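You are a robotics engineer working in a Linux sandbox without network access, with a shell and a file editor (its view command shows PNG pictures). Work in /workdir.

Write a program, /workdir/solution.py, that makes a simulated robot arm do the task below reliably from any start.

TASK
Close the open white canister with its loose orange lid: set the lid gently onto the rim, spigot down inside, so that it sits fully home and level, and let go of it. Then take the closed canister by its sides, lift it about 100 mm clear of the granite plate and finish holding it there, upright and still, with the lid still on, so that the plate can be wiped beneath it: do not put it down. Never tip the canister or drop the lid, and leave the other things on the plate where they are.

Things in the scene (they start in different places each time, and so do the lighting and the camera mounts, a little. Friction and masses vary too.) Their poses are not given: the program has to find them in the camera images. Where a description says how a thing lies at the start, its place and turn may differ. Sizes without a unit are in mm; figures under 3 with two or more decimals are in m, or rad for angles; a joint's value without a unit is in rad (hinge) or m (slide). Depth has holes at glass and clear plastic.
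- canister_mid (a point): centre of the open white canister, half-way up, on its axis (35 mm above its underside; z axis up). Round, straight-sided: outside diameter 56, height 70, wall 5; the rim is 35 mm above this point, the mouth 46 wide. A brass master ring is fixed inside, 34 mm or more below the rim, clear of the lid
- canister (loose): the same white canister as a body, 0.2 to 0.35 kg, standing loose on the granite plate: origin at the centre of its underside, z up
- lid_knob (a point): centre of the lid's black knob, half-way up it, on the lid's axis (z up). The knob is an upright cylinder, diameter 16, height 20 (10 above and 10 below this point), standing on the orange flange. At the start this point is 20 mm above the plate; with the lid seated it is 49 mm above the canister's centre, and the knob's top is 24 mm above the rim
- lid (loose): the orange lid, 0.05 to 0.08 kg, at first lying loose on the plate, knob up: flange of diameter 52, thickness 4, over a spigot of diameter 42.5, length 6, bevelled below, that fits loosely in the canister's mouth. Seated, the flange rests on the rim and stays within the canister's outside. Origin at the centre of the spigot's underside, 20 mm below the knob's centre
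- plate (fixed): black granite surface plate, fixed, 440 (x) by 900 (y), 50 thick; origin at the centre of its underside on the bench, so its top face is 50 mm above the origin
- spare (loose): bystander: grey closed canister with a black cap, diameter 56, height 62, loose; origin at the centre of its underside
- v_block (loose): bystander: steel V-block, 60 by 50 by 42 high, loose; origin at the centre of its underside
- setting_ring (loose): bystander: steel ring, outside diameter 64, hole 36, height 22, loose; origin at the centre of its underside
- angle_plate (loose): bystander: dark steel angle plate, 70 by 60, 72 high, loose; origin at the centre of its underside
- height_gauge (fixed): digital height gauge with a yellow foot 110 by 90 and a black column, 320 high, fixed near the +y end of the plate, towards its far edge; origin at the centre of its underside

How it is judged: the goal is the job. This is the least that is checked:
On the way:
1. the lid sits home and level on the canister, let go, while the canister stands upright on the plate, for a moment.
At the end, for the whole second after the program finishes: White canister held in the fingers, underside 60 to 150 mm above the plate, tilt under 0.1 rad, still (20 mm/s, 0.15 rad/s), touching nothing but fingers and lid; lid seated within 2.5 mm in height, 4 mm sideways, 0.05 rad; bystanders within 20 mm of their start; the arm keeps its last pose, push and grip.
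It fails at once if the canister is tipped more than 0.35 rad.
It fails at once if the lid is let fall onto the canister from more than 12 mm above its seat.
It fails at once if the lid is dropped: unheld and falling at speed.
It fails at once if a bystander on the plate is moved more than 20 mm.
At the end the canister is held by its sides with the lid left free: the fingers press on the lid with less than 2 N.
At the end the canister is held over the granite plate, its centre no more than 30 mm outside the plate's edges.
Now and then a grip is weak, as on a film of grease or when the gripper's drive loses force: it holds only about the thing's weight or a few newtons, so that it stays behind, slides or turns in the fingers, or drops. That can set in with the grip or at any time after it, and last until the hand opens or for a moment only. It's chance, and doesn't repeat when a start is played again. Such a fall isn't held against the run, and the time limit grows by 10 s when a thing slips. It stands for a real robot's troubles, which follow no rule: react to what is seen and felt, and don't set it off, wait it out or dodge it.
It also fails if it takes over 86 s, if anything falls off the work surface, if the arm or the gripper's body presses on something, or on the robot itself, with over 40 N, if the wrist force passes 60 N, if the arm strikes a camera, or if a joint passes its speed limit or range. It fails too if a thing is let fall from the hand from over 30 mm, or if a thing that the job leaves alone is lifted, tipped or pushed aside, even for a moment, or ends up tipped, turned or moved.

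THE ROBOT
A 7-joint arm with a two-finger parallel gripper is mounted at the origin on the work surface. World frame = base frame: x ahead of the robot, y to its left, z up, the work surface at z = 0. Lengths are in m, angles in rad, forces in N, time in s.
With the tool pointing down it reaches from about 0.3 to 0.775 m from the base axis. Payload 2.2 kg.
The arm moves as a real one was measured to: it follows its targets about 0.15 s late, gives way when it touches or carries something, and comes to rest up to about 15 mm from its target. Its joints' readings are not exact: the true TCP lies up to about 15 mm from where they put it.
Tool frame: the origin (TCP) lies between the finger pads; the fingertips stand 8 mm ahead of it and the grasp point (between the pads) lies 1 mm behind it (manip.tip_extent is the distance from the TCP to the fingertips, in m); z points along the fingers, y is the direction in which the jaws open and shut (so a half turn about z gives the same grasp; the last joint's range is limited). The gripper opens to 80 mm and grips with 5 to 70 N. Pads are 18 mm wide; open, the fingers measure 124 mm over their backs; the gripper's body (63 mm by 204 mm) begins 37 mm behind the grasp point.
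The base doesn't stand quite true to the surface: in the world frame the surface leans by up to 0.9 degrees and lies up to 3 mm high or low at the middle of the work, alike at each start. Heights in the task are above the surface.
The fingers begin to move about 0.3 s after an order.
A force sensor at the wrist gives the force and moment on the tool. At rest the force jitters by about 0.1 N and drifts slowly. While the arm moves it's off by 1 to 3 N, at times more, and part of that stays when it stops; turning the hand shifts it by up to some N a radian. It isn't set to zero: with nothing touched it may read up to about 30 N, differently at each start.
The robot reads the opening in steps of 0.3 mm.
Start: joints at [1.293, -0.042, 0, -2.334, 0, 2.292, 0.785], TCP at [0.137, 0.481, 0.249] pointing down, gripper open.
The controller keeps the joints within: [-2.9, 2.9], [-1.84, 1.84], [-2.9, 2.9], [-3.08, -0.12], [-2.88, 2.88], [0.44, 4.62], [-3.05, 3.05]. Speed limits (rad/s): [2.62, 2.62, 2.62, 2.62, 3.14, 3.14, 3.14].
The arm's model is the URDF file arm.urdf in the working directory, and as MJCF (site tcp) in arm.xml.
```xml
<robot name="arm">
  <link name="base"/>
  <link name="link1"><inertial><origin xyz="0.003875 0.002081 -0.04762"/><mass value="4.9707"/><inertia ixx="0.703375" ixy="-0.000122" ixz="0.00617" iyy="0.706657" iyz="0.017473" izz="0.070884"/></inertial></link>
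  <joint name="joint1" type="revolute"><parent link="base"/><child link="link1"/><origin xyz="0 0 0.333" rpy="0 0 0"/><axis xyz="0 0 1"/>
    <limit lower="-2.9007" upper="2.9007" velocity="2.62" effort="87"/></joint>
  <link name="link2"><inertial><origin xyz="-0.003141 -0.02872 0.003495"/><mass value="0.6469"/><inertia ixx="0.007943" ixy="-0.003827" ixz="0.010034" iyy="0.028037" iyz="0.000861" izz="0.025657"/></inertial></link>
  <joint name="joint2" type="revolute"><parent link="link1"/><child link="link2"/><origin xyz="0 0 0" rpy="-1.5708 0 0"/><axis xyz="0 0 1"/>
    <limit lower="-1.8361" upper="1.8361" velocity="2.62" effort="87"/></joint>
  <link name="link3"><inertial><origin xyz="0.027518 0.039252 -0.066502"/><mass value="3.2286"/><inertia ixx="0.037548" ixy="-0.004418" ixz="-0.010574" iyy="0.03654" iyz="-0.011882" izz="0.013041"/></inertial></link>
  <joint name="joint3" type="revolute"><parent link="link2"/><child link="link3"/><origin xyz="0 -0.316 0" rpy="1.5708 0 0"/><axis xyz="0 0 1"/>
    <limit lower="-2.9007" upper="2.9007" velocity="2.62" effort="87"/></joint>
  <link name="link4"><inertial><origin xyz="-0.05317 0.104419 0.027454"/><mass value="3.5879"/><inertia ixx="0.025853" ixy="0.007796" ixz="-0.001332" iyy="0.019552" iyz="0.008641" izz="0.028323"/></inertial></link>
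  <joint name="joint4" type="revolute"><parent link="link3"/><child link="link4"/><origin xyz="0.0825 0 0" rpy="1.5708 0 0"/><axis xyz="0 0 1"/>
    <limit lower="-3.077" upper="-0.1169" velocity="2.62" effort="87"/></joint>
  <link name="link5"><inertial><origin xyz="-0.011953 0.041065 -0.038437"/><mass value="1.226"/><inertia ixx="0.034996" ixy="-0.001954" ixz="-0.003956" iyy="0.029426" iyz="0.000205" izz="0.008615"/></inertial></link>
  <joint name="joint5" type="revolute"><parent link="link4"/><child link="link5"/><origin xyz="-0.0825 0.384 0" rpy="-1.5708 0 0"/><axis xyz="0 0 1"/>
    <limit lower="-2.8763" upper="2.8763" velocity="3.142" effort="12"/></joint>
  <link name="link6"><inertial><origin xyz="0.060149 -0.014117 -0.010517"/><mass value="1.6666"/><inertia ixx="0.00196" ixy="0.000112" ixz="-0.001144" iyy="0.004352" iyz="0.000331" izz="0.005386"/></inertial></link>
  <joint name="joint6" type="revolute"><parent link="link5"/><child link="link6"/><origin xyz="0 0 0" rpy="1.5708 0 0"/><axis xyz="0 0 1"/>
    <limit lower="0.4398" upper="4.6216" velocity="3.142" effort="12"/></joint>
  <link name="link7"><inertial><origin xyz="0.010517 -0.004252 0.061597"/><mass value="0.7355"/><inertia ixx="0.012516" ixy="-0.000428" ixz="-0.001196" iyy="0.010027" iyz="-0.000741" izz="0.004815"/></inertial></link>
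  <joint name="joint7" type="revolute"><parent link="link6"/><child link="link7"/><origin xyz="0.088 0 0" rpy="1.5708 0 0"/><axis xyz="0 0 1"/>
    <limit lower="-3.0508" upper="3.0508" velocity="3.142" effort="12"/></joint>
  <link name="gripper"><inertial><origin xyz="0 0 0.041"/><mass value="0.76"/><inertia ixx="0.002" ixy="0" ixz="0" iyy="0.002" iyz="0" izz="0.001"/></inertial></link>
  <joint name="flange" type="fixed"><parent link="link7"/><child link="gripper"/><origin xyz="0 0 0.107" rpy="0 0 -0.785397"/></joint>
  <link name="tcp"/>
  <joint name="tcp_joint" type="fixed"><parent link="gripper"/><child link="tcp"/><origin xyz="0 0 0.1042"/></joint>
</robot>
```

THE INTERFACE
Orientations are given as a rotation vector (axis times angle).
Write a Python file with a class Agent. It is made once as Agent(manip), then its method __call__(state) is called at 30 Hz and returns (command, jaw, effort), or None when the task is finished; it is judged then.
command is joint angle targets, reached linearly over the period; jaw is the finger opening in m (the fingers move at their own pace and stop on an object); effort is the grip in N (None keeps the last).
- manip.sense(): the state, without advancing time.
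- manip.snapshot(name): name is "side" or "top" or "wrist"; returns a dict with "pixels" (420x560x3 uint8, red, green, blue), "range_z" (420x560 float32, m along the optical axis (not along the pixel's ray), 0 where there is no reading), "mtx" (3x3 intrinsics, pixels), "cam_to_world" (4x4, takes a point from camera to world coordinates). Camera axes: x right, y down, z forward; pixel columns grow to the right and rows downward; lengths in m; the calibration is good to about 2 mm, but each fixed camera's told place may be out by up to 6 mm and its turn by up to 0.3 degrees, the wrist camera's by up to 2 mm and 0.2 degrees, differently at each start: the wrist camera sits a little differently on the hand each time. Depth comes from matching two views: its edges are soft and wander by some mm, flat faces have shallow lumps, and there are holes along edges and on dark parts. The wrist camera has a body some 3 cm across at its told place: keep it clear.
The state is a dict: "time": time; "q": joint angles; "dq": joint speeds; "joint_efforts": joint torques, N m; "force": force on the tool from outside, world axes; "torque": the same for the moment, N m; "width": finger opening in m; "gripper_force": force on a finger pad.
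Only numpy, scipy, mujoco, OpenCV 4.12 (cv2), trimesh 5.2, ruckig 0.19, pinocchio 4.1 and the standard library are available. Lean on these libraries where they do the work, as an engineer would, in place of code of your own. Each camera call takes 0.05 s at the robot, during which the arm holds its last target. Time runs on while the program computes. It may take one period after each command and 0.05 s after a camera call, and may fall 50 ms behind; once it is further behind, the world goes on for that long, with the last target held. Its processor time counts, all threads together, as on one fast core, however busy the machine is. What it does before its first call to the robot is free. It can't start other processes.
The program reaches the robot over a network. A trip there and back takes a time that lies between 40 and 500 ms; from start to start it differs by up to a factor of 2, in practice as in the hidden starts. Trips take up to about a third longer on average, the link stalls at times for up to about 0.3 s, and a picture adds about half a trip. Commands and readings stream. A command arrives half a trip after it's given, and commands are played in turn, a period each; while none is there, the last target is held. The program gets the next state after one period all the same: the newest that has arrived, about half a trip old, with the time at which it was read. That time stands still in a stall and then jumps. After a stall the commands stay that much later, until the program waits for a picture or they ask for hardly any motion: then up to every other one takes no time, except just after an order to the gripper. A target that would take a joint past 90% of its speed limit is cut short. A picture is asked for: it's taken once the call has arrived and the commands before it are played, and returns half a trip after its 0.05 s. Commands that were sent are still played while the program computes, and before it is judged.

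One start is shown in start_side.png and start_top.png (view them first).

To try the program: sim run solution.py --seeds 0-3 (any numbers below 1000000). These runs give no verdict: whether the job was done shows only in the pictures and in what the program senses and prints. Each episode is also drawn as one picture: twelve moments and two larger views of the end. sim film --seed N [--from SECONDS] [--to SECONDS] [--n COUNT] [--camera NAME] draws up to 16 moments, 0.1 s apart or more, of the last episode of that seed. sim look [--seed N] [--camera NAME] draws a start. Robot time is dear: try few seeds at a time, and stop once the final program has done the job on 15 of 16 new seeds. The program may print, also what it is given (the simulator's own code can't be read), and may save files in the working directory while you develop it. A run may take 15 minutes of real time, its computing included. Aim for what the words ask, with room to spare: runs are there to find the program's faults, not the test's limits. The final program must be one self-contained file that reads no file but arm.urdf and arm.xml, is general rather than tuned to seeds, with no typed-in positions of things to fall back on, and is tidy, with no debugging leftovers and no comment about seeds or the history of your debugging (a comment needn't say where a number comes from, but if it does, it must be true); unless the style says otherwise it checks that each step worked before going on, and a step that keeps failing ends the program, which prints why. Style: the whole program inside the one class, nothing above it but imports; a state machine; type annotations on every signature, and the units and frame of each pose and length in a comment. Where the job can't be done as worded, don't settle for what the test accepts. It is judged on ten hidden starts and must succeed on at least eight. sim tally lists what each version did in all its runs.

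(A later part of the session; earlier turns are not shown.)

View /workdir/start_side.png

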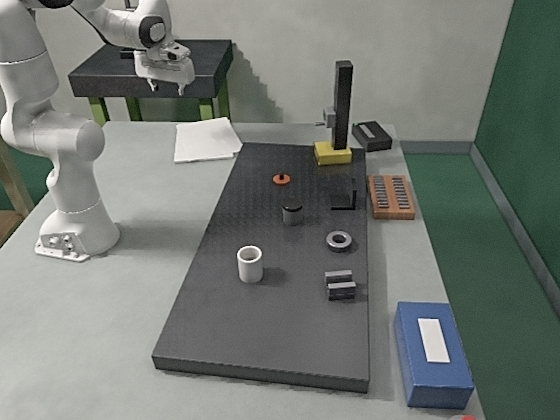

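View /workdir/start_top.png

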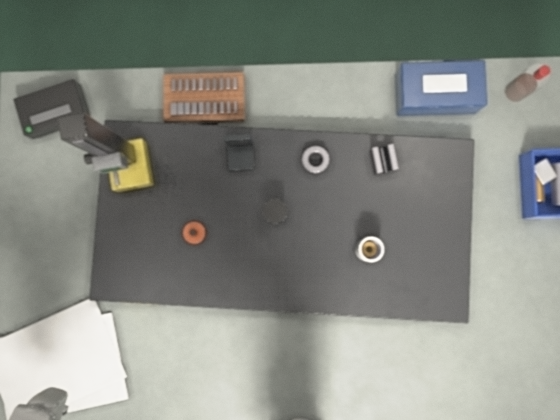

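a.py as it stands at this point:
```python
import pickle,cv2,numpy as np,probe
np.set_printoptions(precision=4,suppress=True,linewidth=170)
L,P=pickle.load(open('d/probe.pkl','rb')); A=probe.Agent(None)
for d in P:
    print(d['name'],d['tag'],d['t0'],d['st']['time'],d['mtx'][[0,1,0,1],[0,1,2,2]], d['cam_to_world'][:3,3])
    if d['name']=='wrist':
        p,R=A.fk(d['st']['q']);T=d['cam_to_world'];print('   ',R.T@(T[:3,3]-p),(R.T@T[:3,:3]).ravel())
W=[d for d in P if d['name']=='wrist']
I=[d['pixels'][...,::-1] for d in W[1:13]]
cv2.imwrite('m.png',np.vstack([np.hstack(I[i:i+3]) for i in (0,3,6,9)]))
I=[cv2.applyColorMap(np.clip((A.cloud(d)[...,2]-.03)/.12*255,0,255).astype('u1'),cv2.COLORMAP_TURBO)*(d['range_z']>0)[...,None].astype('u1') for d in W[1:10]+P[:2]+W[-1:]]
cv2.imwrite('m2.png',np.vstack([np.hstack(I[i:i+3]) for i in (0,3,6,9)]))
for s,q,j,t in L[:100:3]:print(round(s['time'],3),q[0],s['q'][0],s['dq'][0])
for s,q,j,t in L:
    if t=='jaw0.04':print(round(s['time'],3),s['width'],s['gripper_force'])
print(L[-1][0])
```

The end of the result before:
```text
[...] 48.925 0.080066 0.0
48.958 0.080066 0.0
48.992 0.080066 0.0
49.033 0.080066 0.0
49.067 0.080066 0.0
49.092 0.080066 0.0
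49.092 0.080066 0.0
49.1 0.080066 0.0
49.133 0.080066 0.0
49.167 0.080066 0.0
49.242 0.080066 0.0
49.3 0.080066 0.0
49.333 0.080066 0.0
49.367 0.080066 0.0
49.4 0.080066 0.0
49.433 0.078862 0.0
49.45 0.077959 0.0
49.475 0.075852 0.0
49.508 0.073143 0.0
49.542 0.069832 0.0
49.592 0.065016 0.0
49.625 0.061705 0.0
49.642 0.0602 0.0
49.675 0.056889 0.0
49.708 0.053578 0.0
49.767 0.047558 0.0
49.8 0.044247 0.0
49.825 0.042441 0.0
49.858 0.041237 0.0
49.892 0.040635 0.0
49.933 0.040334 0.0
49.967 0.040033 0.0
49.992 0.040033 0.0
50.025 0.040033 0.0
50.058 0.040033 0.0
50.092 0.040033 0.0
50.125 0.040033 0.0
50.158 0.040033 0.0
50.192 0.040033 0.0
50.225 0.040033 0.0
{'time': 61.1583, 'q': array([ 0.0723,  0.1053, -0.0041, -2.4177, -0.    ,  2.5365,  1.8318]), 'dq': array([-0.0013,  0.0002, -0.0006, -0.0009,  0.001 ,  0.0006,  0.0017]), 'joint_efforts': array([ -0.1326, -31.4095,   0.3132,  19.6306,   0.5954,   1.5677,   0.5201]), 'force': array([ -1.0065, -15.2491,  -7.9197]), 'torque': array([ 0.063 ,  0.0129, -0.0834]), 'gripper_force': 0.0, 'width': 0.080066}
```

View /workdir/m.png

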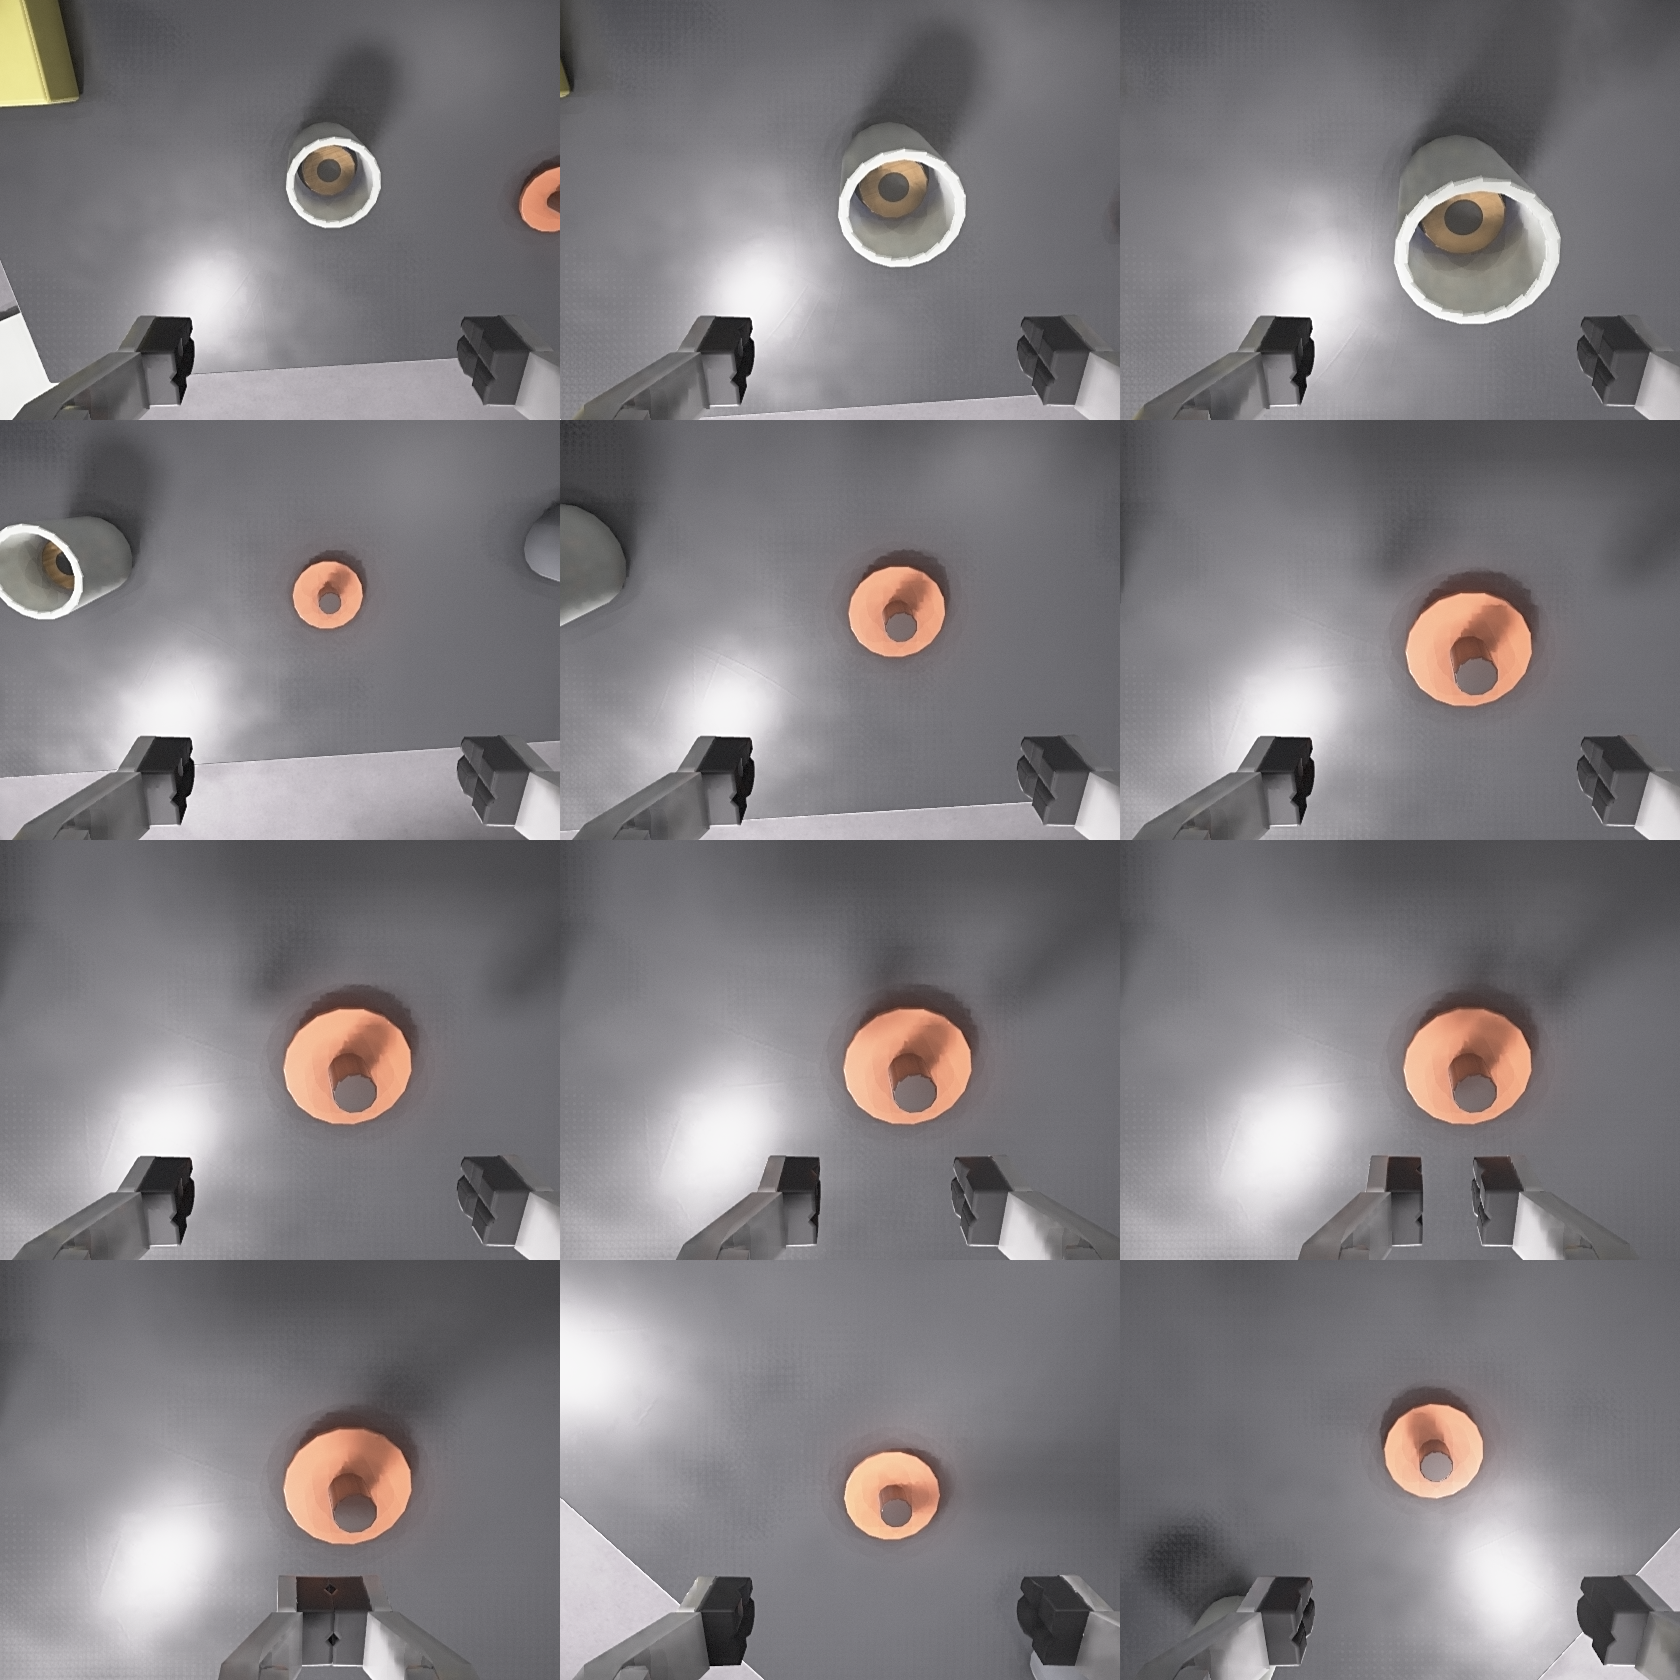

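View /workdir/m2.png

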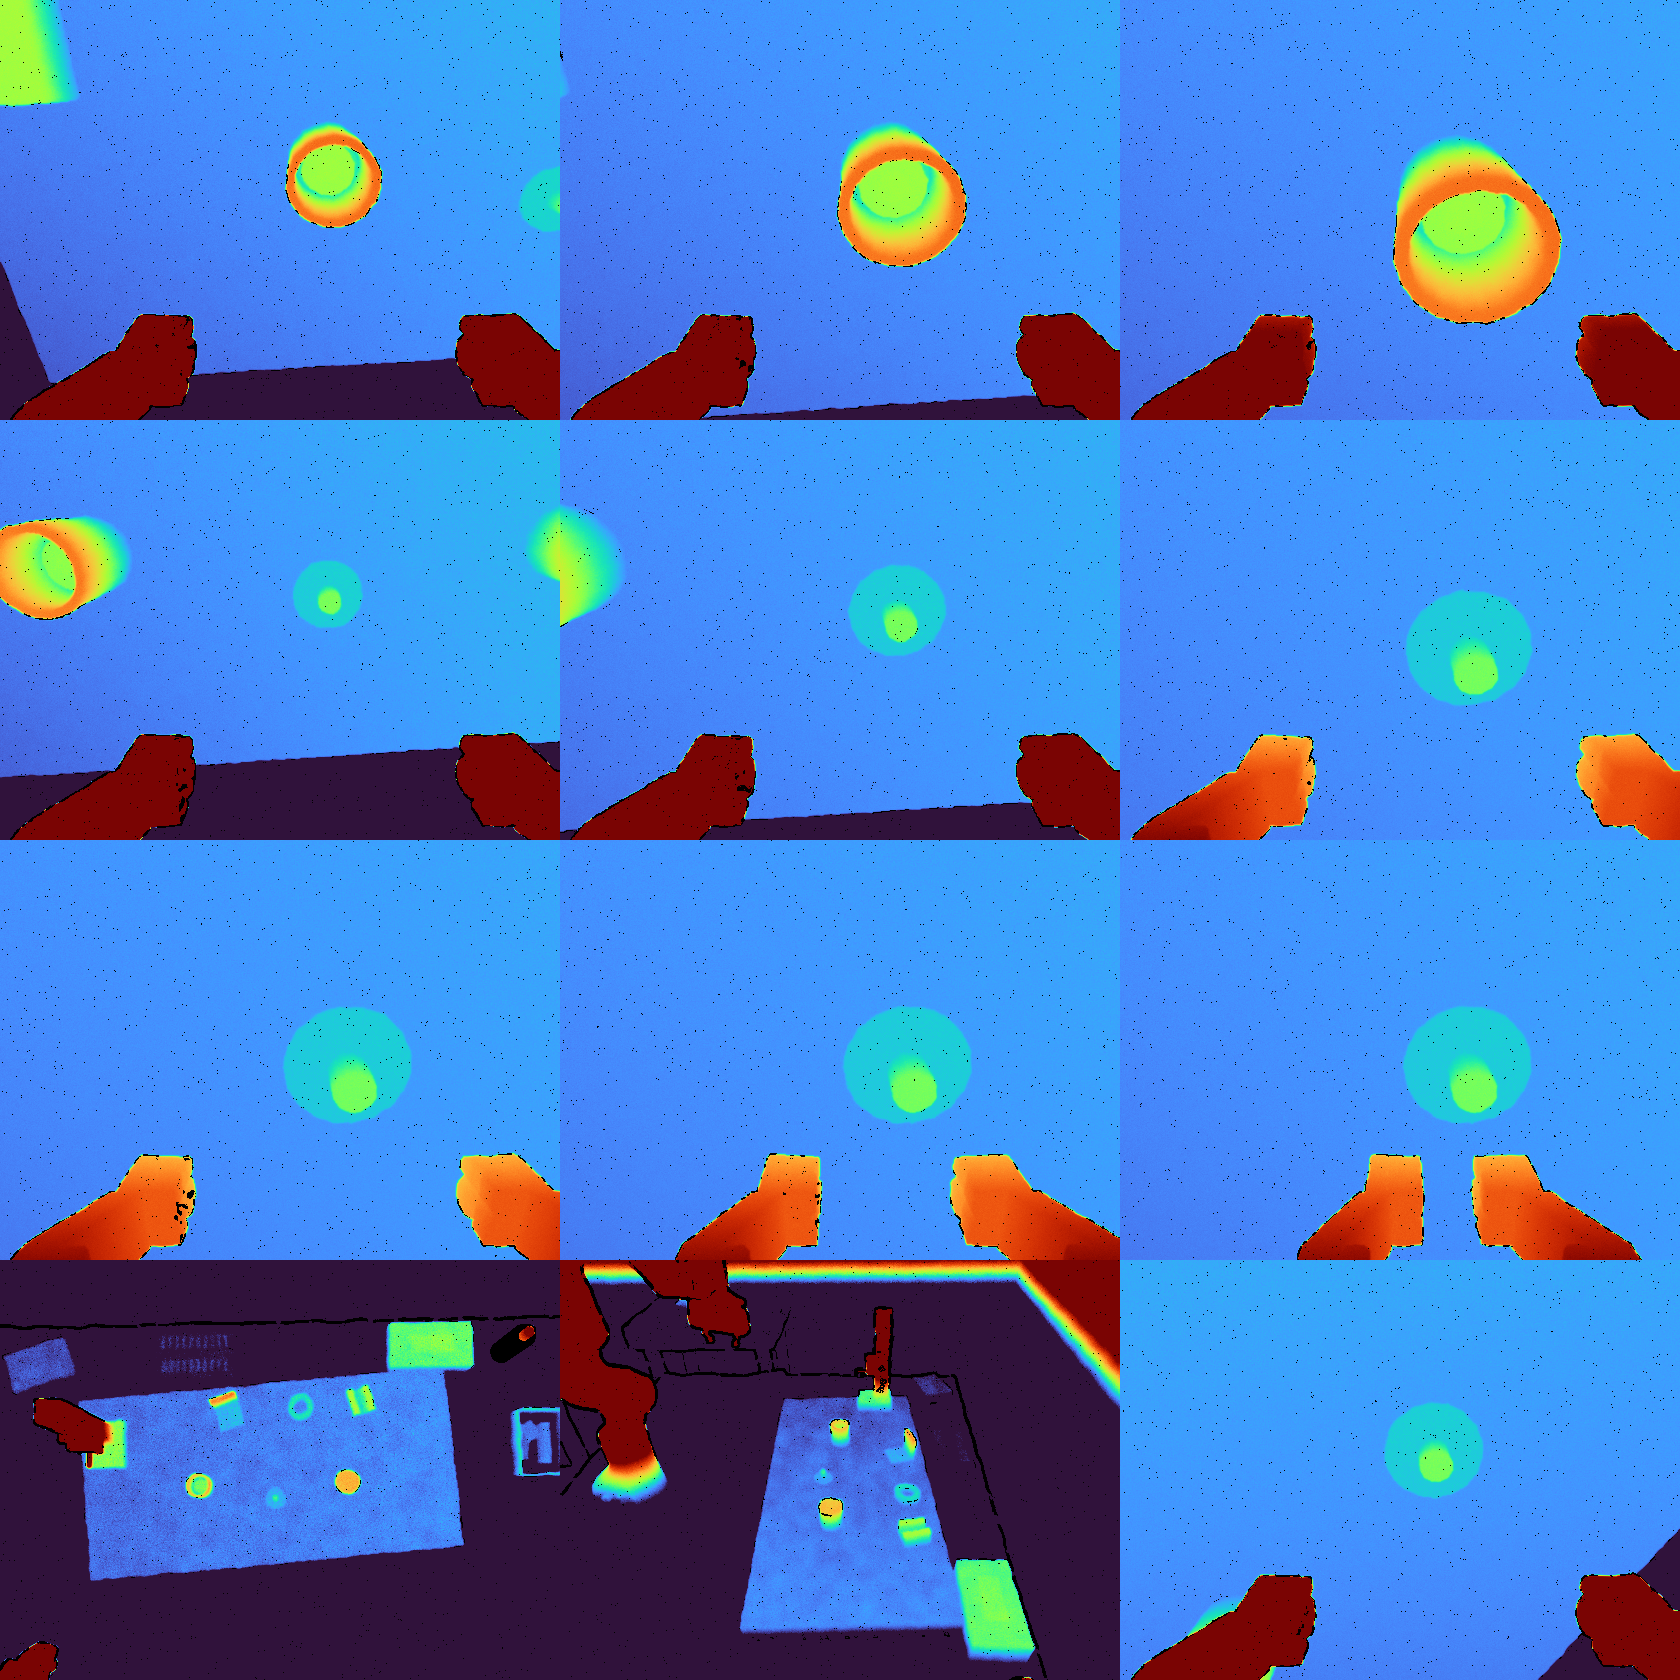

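```bash
cd /workdir; cat > a.py <<'E'
import pickle,cv2,numpy as np,probe,mujoco
from scipy.optimize import least_squares
np.set_printoptions(precision=4,suppress=True,linewidth=170)
L,P=pickle.load(open('d/probe.pkl','rb')); A=probe.Agent(None)
def plane(Q):
    k=abs(Q[:,2]-.05)<.025
    for t in (.01,.005,.003,.002,.001):
        c=np.linalg.lstsq(np.c_[Q[k,:2],np.ones(k.sum())],Q[k,2],rcond=None)[0]; r=Q[:,2]-Q[:,:2]@c[:2]-c[2]; k=abs(r)<t
    return c,r[abs(r)<.004].std()
for d in P:
    if d['tag']=='' and d['name']=='wrist':continue
    C=A.cloud(d); ok=d['range_z']>0; c,sd=plane(C[ok]); H=C[...,2]-C[...,:2]@c[:2]-c[2]
    out=f"{d['name']} {d['tag']} {c[:2]} z {c@[.5,.1,1]:.4f} sd {sd*1e3:.2f}"
    if d['name']=='wrist':
      h=cv2.cvtColor(d['pixels'],cv2.COLOR_RGB2HSV)
      if d['tag'][:3]=='can': m=ok&(abs(H-.07)<.002)&(np.linalg.norm(C[...,:2]-[.5226,.2067],axis=-1)<.05)
      else: m=ok&(abs(H-.01)<.002)&(np.linalg.norm(C[...,:2]-[.4927,.0335],axis=-1)<.05)
      Q=C[m]; hull=cv2.convexHull(Q[:,:2].astype('f4'))[:,0].astype(float)
      x=least_squares(lambda x:np.linalg.norm(hull-x[:2],axis=1)-x[2],[*hull.mean(0),.026],loss='soft_l1',f_scale=3e-4).x
      out+=f' {x*1e3} z {np.median(Q[:,2])*1e3:.2f} h {np.median(H[m])*1e3:.2f}'
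    print(out)
# stiffness
X=[];Y=[]
for i in range(30,len(L)-1):
    s,q,j,t=L[i]
    if L[i+1][3]!=t or not np.allclose(L[i+1][1],q):
      if np.allclose(L[i-15][1],q) and abs(s['dq']).max()<.02:
        A.D.qpos[:]=s['q'];A.D.qvel[:]=0;mujoco.mj_forward(A.M,A.D); J=np.zeros((6,7)); mujoco.mj_jacSite(A.M,A.D,J[:3],J[3:],0)
        e=q-s['q'];tau=np.mean([l[0]['joint_efforts'] for l in L[i-4:i+1]],0)-A.D.qfrc_bias
        k=(J.T@np.diag([750]*3+[15]*3)@J+np.diag([40,30,50,25,35,25,10]))@e
        print(t,np.round(tau,2),np.round(k,2))
        X.append(np.c_[np.diag(e),J[:3].T@J[:3]@e,J[3:].T@J[3:]@e,np.eye(7)]);Y.append(tau)
X=np.vstack(X);Y=np.concatenate(Y);c=np.linalg.lstsq(X,Y,rcond=None)[0];print(c,(X@c-Y).std())
d=[d for d in P if d['tag']=='jaw0.0'][0]; p,R=A.fk(d['st']['q']); C=(A.cloud(d)-p)@R*1e3
for v in range(312,410,6):print(v,[np.round(C[v,u],1).tolist() for u in (290,315,345,365)])
E
python a.py
```

```text
top  [-0.0021 -0.0079] z 0.0480 sd 1.97
side  [ 0.0001 -0.008 ] z 0.0464 sd 1.79
wrist can0.25 [ 0.0219 -0.0221] z 0.0541 sd 0.71 [538.2282 194.9565  27.2058] z 122.58 h 69.76
wrist can0.19 [ 0.0215 -0.0208] z 0.0537 sd 0.66 [537.1498 196.2007  27.3724] z 122.30 h 69.81
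wrist can0.15 [ 0.0211 -0.0198] z 0.0535 sd 0.63 [536.3583 197.0495  27.6789] z 122.11 h 69.76
wrist lid0.25 [ 0.0169 -0.0259] z 0.0522 sd 0.71 [503.1596  18.9643  25.253 ] z 64.32 h 9.89
wrist lid0.17 [ 0.0167 -0.0233] z 0.0521 sd 0.65 [502.611   21.0329  25.4535] z 63.94 h 9.89
wrist lid0.12 [ 0.0165 -0.0216] z 0.0520 sd 0.62 [502.1442  22.2835  25.7516] z 63.63 h 9.89
top lid0.12 [-0.0021 -0.0077] z 0.0480 sd 1.97
side lid0.12 [ 0.0012 -0.0076] z 0.0465 sd 1.76
wrist step [ 0.0165 -0.0215] z 0.0520 sd 0.61 [502.1147  22.4832  25.7505] z 63.62 h 9.89
wrist jaw0.04 [ 0.0165 -0.0215] z 0.0520 sd 0.61 [485.0969  31.8673  43.2167] z 63.62 h 9.89
wrist jaw0.016 [ 0.0165 -0.0214] z 0.0520 sd 0.61 [485.2704  26.5187  40.8524] z 63.61 h 9.89
wrist jaw0.0 [ 0.0166 -0.0215] z 0.0520 sd 0.61 [487.1639  28.6061  38.832 ] z 63.62 h 9.88
wrist yaw1.0 [ 0.0151 -0.0248] z 0.0519 sd 0.65 [500.9643  19.8705  25.6117] z 63.77 h 9.88
wrist yaw-1.0 [ 0.0189 -0.0234] z 0.0521 sd 0.64 [504.7874  20.9912  25.5899] z 63.98 h 9.89
can0.25 [-0.51 -0.67  0.9   1.54 -0.15 -0.88 -0.48] [-0.89 -0.87  0.51  1.2  -0.23 -0.97 -0.45]
can0.19 [-0.6  -0.52  0.81 -0.27 -0.15  0.94 -0.49] [-0.82 -0.85  0.57  0.52 -0.2   1.28 -0.45]
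can0.15 [-0.55 -0.45  0.83 -0.31 -0.17  0.94 -0.49] [-0.76 -0.86  0.64  0.54 -0.19  1.28 -0.44]
lid0.25 [-0.44 -1.79  0.84 -0.35 -0.2  -0.81 -0.49] [-0.82 -1.5   0.47 -0.82 -0.26 -1.25 -0.44]
lid0.17 [-0.48 -0.5   0.82 -0.37 -0.2   0.87 -0.49] [-0.73 -0.83  0.55  0.54 -0.23  1.22 -0.44]
lid0.12 [-0.41 -0.39  0.89 -0.33 -0.21  0.87 -0.47] [-0.64 -0.82  0.64  0.64 -0.21  1.23 -0.44]
step [-0.41 -0.34  0.85 -0.01 -0.21  0.88 -0.47] [-0.67 -0.84  0.61  1.   -0.21  1.29 -0.44]
step [-0.45 -0.31  0.82  0.31 -0.2   0.87 -0.48] [-0.7  -0.86  0.58  1.35 -0.21  1.34 -0.44]
step [-0.49 -0.27  0.81  0.64 -0.21  0.87 -0.47] [-0.73 -0.88  0.55  1.69 -0.22  1.39 -0.44]
step [-0.51 -0.24  0.78  0.96 -0.22  0.88 -0.48] [-0.77 -0.89  0.52  2.05 -0.22  1.45 -0.45]
step [-0.58  0.03  0.72  1.04 -0.2   0.8  -0.49] [-0.83 -0.63  0.47  2.15 -0.22  1.39 -0.45]
step [-0.53 -0.09  0.75  0.76 -0.21  0.77 -0.49] [-0.8  -0.68  0.49  1.74 -0.22  1.28 -0.45]
step [-0.52 -0.07  0.79  0.37 -0.2   0.73 -0.48] [-0.77 -0.6   0.52  1.29 -0.22  1.15 -0.45]
step [-0.47 -0.08  0.79 -0.01 -0.2   0.67 -0.49] [-0.74 -0.52  0.55  0.84 -0.21  1.03 -0.44]
step [-0.45 -0.07  0.83 -0.39 -0.21  0.63 -0.48] [-0.71 -0.46  0.57  0.4  -0.21  0.91 -0.44]
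step [-0.4  -0.48  0.87 -0.47 -0.21  0.7  -0.48] [-0.64 -0.83  0.64  0.28 -0.21  0.95 -0.44]
step [-0.32 -1.02  0.93 -0.46 -0.21  0.82 -0.49] [-0.57 -1.34  0.7   0.36 -0.2   1.06 -0.44]
step [-0.18 -1.    0.92 -0.49 -0.19  0.82 -0.43] [-0.43 -1.34  0.69  0.39 -0.18  1.07 -0.4 ]
step [-0.04 -1.    0.87 -0.45 -0.18  0.83 -0.39] [-0.3  -1.36  0.67  0.43 -0.16  1.08 -0.35]
step [ 0.11 -0.99  0.9  -0.43 -0.16  0.81 -0.35] [-0.15 -1.37  0.67  0.47 -0.14  1.09 -0.31]
step [ 0.25 -1.01  0.92 -0.4  -0.15  0.82 -0.31] [-0.01 -1.38  0.67  0.5  -0.12  1.1  -0.27]
step [ 0.5  -1.01  0.82 -0.34 -0.12  0.83 -0.2 ] [ 0.22 -1.39  0.58  0.58 -0.08  1.12 -0.18]
step [ 0.09 -0.99  0.48 -0.35 -0.11  0.82 -0.24] [-0.24 -1.39  0.18  0.54 -0.1   1.11 -0.2 ]
step [-0.38 -1.    0.11 -0.4  -0.08  0.84 -0.27] [-0.68 -1.37 -0.21  0.5  -0.12  1.1  -0.22]
step [-0.59 -0.99 -0.08 -0.42 -0.1   0.83 -0.29] [-0.9  -1.37 -0.41  0.47 -0.15  1.09 -0.26]
step [-0.53 -1.01 -0.04 -0.45 -0.14  0.83 -0.36] [-0.85 -1.36 -0.36  0.43 -0.18  1.08 -0.31]
step [-0.4  -0.99  0.07 -0.5  -0.2   0.81 -0.46] [-0.76 -1.35 -0.27  0.37 -0.23  1.06 -0.41]
step [-0.42 -1.    0.06 -0.55 -0.21  0.81 -0.49] [-0.77 -1.33 -0.28  0.31 -0.25  1.04 -0.46]
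step [-0.45 -1.45  0.06 -0.3  -0.23  0.81 -0.5 ] [-0.76 -1.78 -0.27  0.57 -0.25  1.05 -0.46]
step [-0.44 -1.91  0.06 -0.04 -0.21  0.82 -0.48] [-0.76 -2.23 -0.27  0.83 -0.25  1.05 -0.46]
step [-0.43 -2.32  0.08  0.23 -0.23  0.82 -0.47] [-0.76 -2.68 -0.27  1.1  -0.25  1.05 -0.46]
step [-0.43 -2.31  0.07  0.14 -0.21  0.71 -0.49] [-0.76 -2.64 -0.27  0.95 -0.25  0.91 -0.46]
step [-0.42 -2.19  0.07 -0.06 -0.21  0.48 -0.48] [-0.76 -2.44 -0.27  0.53 -0.25  0.57 -0.46]
step [-0.44 -1.78  0.06 -0.31 -0.21  0.48 -0.5 ] [-0.76 -1.98 -0.27  0.26 -0.25  0.57 -0.46]
step [-0.45 -1.35  0.07 -0.59 -0.22  0.49 -0.5 ] [-0.76 -1.54 -0.27  0.   -0.25  0.57 -0.46]
step [-0.45 -1.1   0.09 -0.56 -0.22  0.58 -0.49] [-0.76 -1.32 -0.27  0.07 -0.25  0.69 -0.46]
step [-0.43 -0.83  0.07 -0.56 -0.21  0.64 -0.51] [-0.77 -1.12 -0.27  0.16 -0.25  0.81 -0.46]
step [-0.45 -0.34  0.06 -0.5  -0.2   0.77 -0.49] [-0.76 -0.7  -0.27  0.33 -0.25  1.06 -0.46]
step [-0.45 -0.2   0.05 -0.46 -0.2   0.88 -0.49] [-0.76 -0.6  -0.27  0.51 -0.25  1.24 -0.46]
jaw0.04 [-0.44 -0.18  0.05 -0.47 -0.21  0.88 -0.49] [-0.75 -0.62 -0.26  0.51 -0.25  1.23 -0.46]
jaw0.016 [-0.44 -0.19  0.06 -0.46 -0.2   0.87 -0.51] [-0.76 -0.62 -0.26  0.51 -0.25  1.23 -0.46]
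jaw0.0 [-0.45 -0.17  0.05 -0.47 -0.2   0.88 -0.49] [-0.76 -0.62 -0.27  0.51 -0.25  1.23 -0.46]
yaw1.0 [ 0.46 -2.21  0.85  1.08 -0.29 -0.95 -0.51] [ 0.07 -2.08  0.46  0.57 -0.22 -1.23 -0.45]
[ 36.1873  59.1456  56.5666  32.8459 174.936   30.7623  26.8198 507.8709  -7.3113   0.4526  -0.0349   0.4329  -0.1144  -0.2544   0.06    -0.072 ] 0.07578692567215821
312 [[-33.6, -12.2, 66.0], [-33.2, -0.4, 65.4], [-33.1, 13.9, 65.3], [-33.6, 23.5, 65.9]]
318 [[8.0, -13.1, 4.2], [8.2, -6.1, 3.9], [8.0, 2.4, 4.3], [7.8, 8.1, 4.5]]
324 [[8.4, -13.1, 1.0], [7.8, -6.2, 1.8], [8.0, 2.0, 1.5], [8.8, 7.2, 0.5]]
330 [[8.4, -13.1, -1.6], [7.4, -6.4, -0.3], [7.9, 1.6, -1.0], [8.4, 6.9, -1.5]]
336 [[8.7, -13.2, -4.4], [7.6, -6.6, -3.0], [8.5, 1.1, -4.1], [7.8, 6.6, -3.2]]
342 [[9.5, -13.2, -7.7], [7.8, -6.8, -5.6], [8.5, 0.8, -6.4], [9.0, 5.7, -7.0]]
348 [[8.6, -13.2, -8.7], [7.9, -6.9, -7.9], [7.9, 0.6, -7.9], [7.5, 5.7, -7.4]]
354 [[8.6, -13.2, -10.8], [7.6, -7.1, -9.8], [7.5, 0.4, -9.6], [7.5, 5.3, -9.5]]
360 [[8.8, -13.3, -13.1], [5.6, -7.0, -9.5], [5.2, 0.6, -9.1], [5.5, 5.5, -9.4]]
366 [[8.8, -13.3, -15.1], [4.1, -7.0, -9.9], [3.4, 0.6, -9.2], [3.9, 5.5, -9.7]]
372 [[7.1, -13.3, -15.0], [1.8, -6.9, -9.4], [1.0, 0.9, -8.6], [1.1, 5.9, -8.7]]
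378 [[71.9, -14.3, -83.5], [0.1, -6.8, -9.7], [-0.8, 0.9, -8.7], [0.2, 5.8, -9.8]]
384 [[3.9, -13.3, -15.4], [-1.7, -6.8, -9.8], [-3.3, 1.2, -8.2], [-0.8, 5.7, -10.7]]
390 [[1.5, -13.2, -14.9], [-4.3, -6.7, -9.2], [-5.0, 1.2, -8.5], [-2.7, 5.8, -10.7]]
396 [[-0.5, -13.2, -14.8], [-5.3, -6.7, -10.2], [-6.4, 1.2, -9.1], [-5.6, 6.2, -9.8]]
402 [[-0.7, -13.2, -16.3], [-8.2, -6.6, -9.3], [-8.0, 1.2, -9.5], [-7.2, 6.2, -10.3]]
408 [[-3.5, -13.2, -15.5], [-95.9, 1.5, 68.0], [-96.6, 17.8, 68.6], [-10.8, 6.8, -8.8]]
```

```bash
cd /workdir; cat > a.py <<'E'
import pickle,cv2,numpy as np,probe,mujoco
np.set_printoptions(precision=3,suppress=True,linewidth=170)
L,P=pickle.load(open('d/probe.pkl','rb')); A=probe.Agent(None)
X=[];Y=[];S=[]
for i in range(30,len(L)-1):
    s,q,j,t=L[i]
    if L[i+1][3]!=t or not np.allclose(L[i+1][1],q):
      if np.allclose(L[i-15][1],q) and abs(s['dq']).max()<.02:
        A.D.qpos[:]=s['q'];A.D.qvel[:]=0;mujoco.mj_forward(A.M,A.D); J=np.zeros((6,7)); mujoco.mj_jacSite(A.M,A.D,J[:3],J[3:],0)
        Jf=np.zeros((6,7)); mujoco.mj_jacBody(A.M,A.D,Jf[:3],Jf[3:],A.M.body('gripper').id)
        e=q-s['q'];tau=np.mean([l[0]['joint_efforts'] for l in L[i-4:i+1]],0)-A.D.qfrc_bias
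        S.append((t,e,tau,J,Jf))
for k in (3,4):
  X=[];Y=[]
  for s in S:
    t,e,tau=s[:3];J=s[k]
    if t=='step': X.append(np.c_[np.diag(e),J[:3].T@J[:3]@e,J[3:].T@J[3:]@e,np.eye(7)]);Y.append(tau)
  X=np.vstack(X);Y=np.concatenate(Y);c=np.linalg.lstsq(X,Y,rcond=None)[0];print(c,(X@c-Y).std())
for s in S:
    t,e,tau=s[:3];J=s[4]
    k=(J.T@np.diag([400]*3+[15]*3)@J+np.diag([40,30,50,25,35,25,10]))@e
    print(t,np.round(k,2),np.round(tau-k,2))
for d in (P[0],P[4],P[7]):
  h=cv2.cvtColor(d['pixels'],cv2.COLOR_RGB2HSV)
  for uv in {'top':[(275,232),(199,225),(203,225),(199,213),(195,95),(108,190)]}.get(d['name'],[(333,170),(333,260),(310,180),(335,160)]): print(d['name'],uv,h[uv[1],uv[0]])
E
python a.py
```

```text
[ 40.006  53.613  50.641  20.755  43.475  24.553  17.291 590.189   5.207   0.345   0.228   0.332  -0.577  -0.105  -0.052  -0.052] 0.04953456153314224
[  38.96    29.807   50.791   27.279 -390.035   23.879    9.422  720.723   15.769    0.319    0.185    0.304   -0.224   -0.029   -0.076   -0.036] 0.012307000231209229
can0.25 [-0.71 -0.26  0.7   0.97 -0.16 -0.98 -0.45] [ 0.2  -0.41  0.2   0.57  0.    0.09 -0.03]
can0.19 [-0.72 -0.63  0.7  -0.07 -0.15  1.03 -0.45] [ 0.11  0.11  0.11 -0.2  -0.   -0.09 -0.04]
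can0.15 [-0.71 -0.59  0.71 -0.08 -0.15  1.03 -0.44] [ 0.16  0.13  0.13 -0.23 -0.02 -0.09 -0.05]
lid0.25 [-0.61 -1.23  0.69 -0.25 -0.18 -0.68 -0.44] [ 0.17 -0.57  0.15 -0.11 -0.01 -0.14 -0.04]
lid0.17 [-0.6  -0.59  0.69 -0.07 -0.18  0.99 -0.44] [ 0.11  0.1   0.12 -0.29 -0.02 -0.12 -0.05]
lid0.12 [-0.58 -0.5   0.71 -0.03 -0.18  0.98 -0.44] [ 0.16  0.11  0.17 -0.3  -0.03 -0.11 -0.03]
step [-0.6  -0.45  0.7   0.17 -0.18  0.95 -0.44] [ 0.18  0.11  0.15 -0.18 -0.03 -0.07 -0.02]
step [-0.62 -0.39  0.69  0.37 -0.18  0.92 -0.44] [ 0.16  0.08  0.14 -0.06 -0.01 -0.05 -0.04]
step [-0.63 -0.33  0.67  0.58 -0.18  0.89 -0.44] [ 0.15  0.06  0.14  0.06 -0.03 -0.02 -0.03]
step [-0.65 -0.28  0.66  0.78 -0.18  0.85 -0.45] [ 0.14  0.03  0.12  0.18 -0.03  0.03 -0.04]
step [-0.69 -0.06  0.63  0.88 -0.18  0.76 -0.45] [ 0.11  0.1   0.09  0.16 -0.02  0.04 -0.04]
step [-0.68 -0.18  0.64  0.65 -0.18  0.76 -0.45] [ 0.14  0.09  0.11  0.11 -0.03  0.01 -0.04]
step [-0.66 -0.21  0.66  0.41 -0.18  0.75 -0.45] [ 0.14  0.14  0.13 -0.04 -0.02 -0.02 -0.03]
step [-0.64 -0.24  0.67  0.17 -0.18  0.74 -0.44] [ 0.17  0.16  0.12 -0.18 -0.02 -0.07 -0.04]
step [-0.62 -0.27  0.68 -0.06 -0.18  0.73 -0.44] [ 0.17  0.2   0.15 -0.33 -0.02 -0.1  -0.04]
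step [-0.58 -0.57  0.71 -0.17 -0.18  0.82 -0.44] [ 0.18  0.09  0.15 -0.31 -0.03 -0.11 -0.04]
step [-0.54 -0.93  0.74 -0.18 -0.18  0.93 -0.44] [ 0.22 -0.09  0.19 -0.28 -0.03 -0.11 -0.05]
step [-0.43 -0.93  0.7  -0.17 -0.17  0.93 -0.4 ] [ 0.25 -0.07  0.23 -0.33 -0.02 -0.11 -0.03]
step [-0.32 -0.93  0.65 -0.14 -0.16  0.93 -0.35] [ 0.28 -0.07  0.23 -0.31 -0.03 -0.1  -0.03]
step [-0.21 -0.93  0.61 -0.12 -0.14  0.94 -0.31] [ 0.32 -0.06  0.29 -0.3  -0.02 -0.12 -0.04]
step [-0.1  -0.93  0.57 -0.11 -0.13  0.94 -0.27] [ 0.35 -0.07  0.35 -0.29 -0.02 -0.11 -0.04]
step [ 0.09 -0.93  0.44 -0.07 -0.1   0.94 -0.18] [ 0.41 -0.08  0.39 -0.27 -0.02 -0.11 -0.02]
step [-0.19 -0.93  0.23 -0.09 -0.09  0.94 -0.2 ] [ 0.28 -0.06  0.25 -0.27 -0.03 -0.12 -0.04]
step [-0.47 -0.93  0.03 -0.11 -0.08  0.94 -0.22] [ 0.08 -0.07  0.08 -0.29  0.   -0.1  -0.05]
step [-0.6  -0.93 -0.07 -0.12 -0.09  0.94 -0.26] [ 0.01 -0.06 -0.01 -0.29 -0.02 -0.11 -0.04]
step [-0.56 -0.93 -0.03 -0.14 -0.11  0.93 -0.31] [ 0.03 -0.08 -0.01 -0.31 -0.03 -0.11 -0.05]
step [-0.48 -0.94  0.05 -0.18 -0.17  0.93 -0.41] [ 0.08 -0.05  0.03 -0.32 -0.03 -0.12 -0.05]
step [-0.47 -0.94  0.06 -0.21 -0.19  0.93 -0.46] [ 0.05 -0.06  0.   -0.34 -0.02 -0.12 -0.04]
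step [-0.47 -1.21  0.06 -0.07 -0.19  0.9  -0.46] [ 0.01 -0.24 -0.   -0.23 -0.04 -0.09 -0.04]
step [-0.47 -1.49  0.06  0.07 -0.19  0.88 -0.46] [ 0.03 -0.42 -0.   -0.11 -0.02 -0.06 -0.03]
step [-0.47 -1.76  0.06  0.21 -0.19  0.85 -0.46] [ 0.03 -0.56  0.02  0.02 -0.04 -0.03 -0.02]
step [-0.47 -1.76  0.06  0.17 -0.19  0.75 -0.46] [ 0.04 -0.54  0.01 -0.02 -0.02 -0.04 -0.04]
step [-0.47 -1.69  0.06  0.02 -0.19  0.55 -0.46] [ 0.04 -0.5   0.   -0.09 -0.02 -0.07 -0.03]
step [-0.46 -1.41  0.06 -0.12 -0.19  0.57 -0.46] [ 0.03 -0.37 -0.   -0.19 -0.02 -0.09 -0.04]
step [-0.47 -1.14  0.06 -0.26 -0.19  0.6  -0.46] [ 0.02 -0.21  0.   -0.33 -0.03 -0.11 -0.04]
step [-0.47 -0.97  0.06 -0.24 -0.19  0.67 -0.46] [ 0.02 -0.13  0.02 -0.32 -0.03 -0.1  -0.04]
step [-0.47 -0.8   0.06 -0.22 -0.19  0.75 -0.46] [ 0.04 -0.02  0.01 -0.34 -0.02 -0.11 -0.05]
step [-0.46 -0.47  0.07 -0.17 -0.19  0.9  -0.46] [ 0.01  0.14 -0.01 -0.33 -0.01 -0.12 -0.03]
step [-0.46 -0.36  0.07 -0.11 -0.19  1.01 -0.46] [ 0.01  0.17 -0.02 -0.35 -0.01 -0.13 -0.04]
jaw0.04 [-0.46 -0.38  0.07 -0.1  -0.19  0.99 -0.46] [ 0.02  0.2  -0.02 -0.37 -0.02 -0.11 -0.04]
jaw0.016 [-0.46 -0.38  0.07 -0.1  -0.19  0.99 -0.46] [ 0.02  0.19 -0.   -0.35 -0.01 -0.13 -0.05]
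jaw0.0 [-0.46 -0.38  0.07 -0.1  -0.19  0.99 -0.46] [ 0.01  0.21 -0.01 -0.36 -0.01 -0.12 -0.04]
yaw1.0 [ 0.07 -1.37  0.46  0.63 -0.22 -1.02 -0.45] [ 0.39 -0.84  0.39  0.45 -0.07  0.07 -0.05]
top (275, 232) [ 10 131 218]
top (199, 225) [ 18 120  70]
top (203, 225) [ 18 123 104]
top (199, 213) [ 33  12 233]
top (195, 95) [ 12 108 173]
top (108, 190) [ 28 123 232]
wrist (333, 170) [ 16  84 207]
wrist (333, 260) [ 30   4 211]
wrist (310, 180) [ 15  76 117]
wrist (335, 160) [ 16  30 253]
wrist (333, 170) [  9 112 237]
wrist (333, 260) [150   8 125]
wrist (310, 180) [ 10 106 240]
wrist (335, 160) [ 10 109 238]
```

```bash
cd /workdir; cat >> a.py <<'E'
print('-----')
for s in S:
    t,e,tau=s[:3];J=s[4]
    k=(J.T@np.diag([750]*3+[15]*3)@J+np.diag([40,30,50,25,35,25,10]))@e
    print(t,np.round(k,2),np.round(tau-k,2))
E
python a.py | sed -n '/-----/,$p'
```

```text
-----
can0.25 [-0.96 -0.86  0.45  1.65 -0.17 -0.81 -0.45] [ 0.45  0.19  0.45 -0.11  0.02 -0.08 -0.03]
can0.19 [-0.98 -0.72  0.44 -0.12 -0.15  1.01 -0.45] [ 0.37  0.2   0.37 -0.15  0.01 -0.07 -0.04]
can0.15 [-0.96 -0.66  0.46 -0.14 -0.15  1.01 -0.44] [ 0.41  0.21  0.38 -0.17 -0.02 -0.07 -0.05]
lid0.25 [-0.81 -1.94  0.48 -0.17 -0.19 -0.73 -0.44] [ 0.37  0.15  0.35 -0.19 -0.01 -0.08 -0.04]
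lid0.17 [-0.79 -0.67  0.5  -0.14 -0.18  0.96 -0.44] [ 0.31  0.18  0.32 -0.22 -0.02 -0.09 -0.05]
lid0.12 [-0.75 -0.56  0.53 -0.09 -0.18  0.96 -0.44] [ 0.34  0.18  0.35 -0.23 -0.04 -0.09 -0.03]
step [-0.78 -0.53  0.51  0.23 -0.18  0.97 -0.44] [ 0.37  0.19  0.34 -0.24 -0.03 -0.09 -0.02]
step [-0.81 -0.49  0.48  0.54 -0.17  0.96 -0.44] [ 0.36  0.18  0.34 -0.23 -0.02 -0.09 -0.04]
step [-0.84 -0.45  0.46  0.86 -0.17  0.96 -0.44] [ 0.36  0.18  0.35 -0.22 -0.03 -0.1  -0.03]
step [-0.88 -0.42  0.43  1.18 -0.17  0.96 -0.45] [ 0.37  0.17  0.35 -0.22 -0.04 -0.08 -0.04]
step [-0.94 -0.13  0.38  1.31 -0.17  0.88 -0.45] [ 0.36  0.17  0.35 -0.28 -0.03 -0.08 -0.04]
step [-0.91 -0.26  0.4   0.97 -0.17  0.85 -0.45] [ 0.38  0.17  0.35 -0.21 -0.04 -0.07 -0.04]
step [-0.88 -0.25  0.43  0.6  -0.17  0.8  -0.45] [ 0.36  0.18  0.36 -0.22 -0.03 -0.07 -0.03]
step [-0.85 -0.26  0.45  0.22 -0.17  0.75 -0.44] [ 0.38  0.17  0.34 -0.23 -0.03 -0.09 -0.04]
step [-0.82 -0.26  0.47 -0.14 -0.17  0.71 -0.44] [ 0.37  0.19  0.36 -0.25 -0.03 -0.07 -0.04]
step [-0.75 -0.67  0.53 -0.28 -0.18  0.79 -0.44] [ 0.36  0.19  0.33 -0.19 -0.04 -0.08 -0.04]
step [-0.69 -1.19  0.59 -0.27 -0.18  0.9  -0.44] [ 0.37  0.17  0.35 -0.19 -0.03 -0.08 -0.05]
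step [-0.54 -1.19  0.59 -0.24 -0.17  0.91 -0.4 ] [ 0.35  0.19  0.34 -0.25 -0.02 -0.09 -0.03]
step [-0.39 -1.2   0.58 -0.21 -0.15  0.91 -0.35] [ 0.34  0.2   0.29 -0.25 -0.03 -0.08 -0.03]
step [-0.23 -1.2   0.59 -0.18 -0.14  0.92 -0.31] [ 0.34  0.21  0.31 -0.25 -0.02 -0.1  -0.04]
step [-0.07 -1.2   0.6  -0.15 -0.13  0.92 -0.27] [ 0.32  0.2   0.32 -0.25 -0.02 -0.1  -0.04]
step [ 0.19 -1.21  0.53 -0.09 -0.1   0.93 -0.18] [ 0.31  0.2   0.29 -0.25 -0.02 -0.1  -0.02]
step [-0.27 -1.21  0.14 -0.12 -0.08  0.92 -0.2 ] [ 0.36  0.22  0.33 -0.24 -0.03 -0.11 -0.04]
step [-0.72 -1.2  -0.23 -0.15 -0.07  0.92 -0.22] [ 0.34  0.2   0.34 -0.25 -0.01 -0.08 -0.05]
step [-0.95 -1.2  -0.42 -0.18 -0.07  0.92 -0.26] [ 0.36  0.21  0.34 -0.24 -0.03 -0.09 -0.04]
step [-0.9  -1.2  -0.37 -0.21 -0.1   0.91 -0.31] [ 0.37  0.19  0.34 -0.25 -0.04 -0.08 -0.05]
step [-0.81 -1.2  -0.29 -0.26 -0.16  0.9  -0.41] [ 0.4   0.21  0.36 -0.24 -0.04 -0.09 -0.05]
step [-0.81 -1.2  -0.29 -0.31 -0.18  0.9  -0.46] [ 0.39  0.2   0.35 -0.24 -0.04 -0.09 -0.04]
step [-0.8  -1.64 -0.28 -0.05 -0.18  0.9  -0.46] [ 0.35  0.19  0.34 -0.25 -0.05 -0.09 -0.04]
step [-0.8  -2.09 -0.28  0.22 -0.18  0.9  -0.46] [ 0.36  0.19  0.34 -0.26 -0.04 -0.09 -0.03]
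step [-0.8  -2.55 -0.28  0.48 -0.18  0.91 -0.46] [ 0.37  0.23  0.36 -0.25 -0.05 -0.09 -0.02]
step [-0.8  -2.55 -0.29  0.42 -0.18  0.81 -0.46] [ 0.37  0.25  0.35 -0.28 -0.03 -0.1  -0.04]
step [-0.81 -2.45 -0.28  0.21 -0.18  0.58 -0.46] [ 0.38  0.27  0.35 -0.27 -0.03 -0.1  -0.03]
step [-0.8  -1.99 -0.28 -0.07 -0.18  0.57 -0.46] [ 0.37  0.22  0.34 -0.24 -0.03 -0.09 -0.04]
step [-0.8  -1.55 -0.28 -0.33 -0.18  0.57 -0.46] [ 0.36  0.2   0.35 -0.26 -0.05 -0.09 -0.04]
step [-0.8  -1.28 -0.28 -0.33 -0.18  0.64 -0.46] [ 0.36  0.19  0.37 -0.23 -0.04 -0.06 -0.04]
step [-0.81 -1.03 -0.28 -0.32 -0.18  0.71 -0.46] [ 0.38  0.2   0.35 -0.23 -0.04 -0.08 -0.05]
step [-0.8  -0.51 -0.28 -0.31 -0.18  0.86 -0.46] [ 0.35  0.17  0.34 -0.2  -0.02 -0.08 -0.03]
step [-0.8  -0.33 -0.28 -0.23 -0.18  0.97 -0.46] [ 0.35  0.14  0.33 -0.22 -0.02 -0.09 -0.04]
jaw0.04 [-0.79 -0.37 -0.27 -0.22 -0.18  0.96 -0.46] [ 0.35  0.18  0.32 -0.25 -0.03 -0.08 -0.04]
jaw0.016 [-0.8  -0.37 -0.27 -0.22 -0.18  0.96 -0.46] [ 0.36  0.18  0.34 -0.23 -0.03 -0.09 -0.05]
jaw0.0 [-0.8  -0.37 -0.28 -0.22 -0.18  0.96 -0.46] [ 0.35  0.19  0.33 -0.24 -0.03 -0.08 -0.04]
yaw1.0 [ 0.05 -2.4   0.44  1.3  -0.22 -0.87 -0.45] [ 0.41  0.18  0.41 -0.22 -0.07 -0.08 -0.05]
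```

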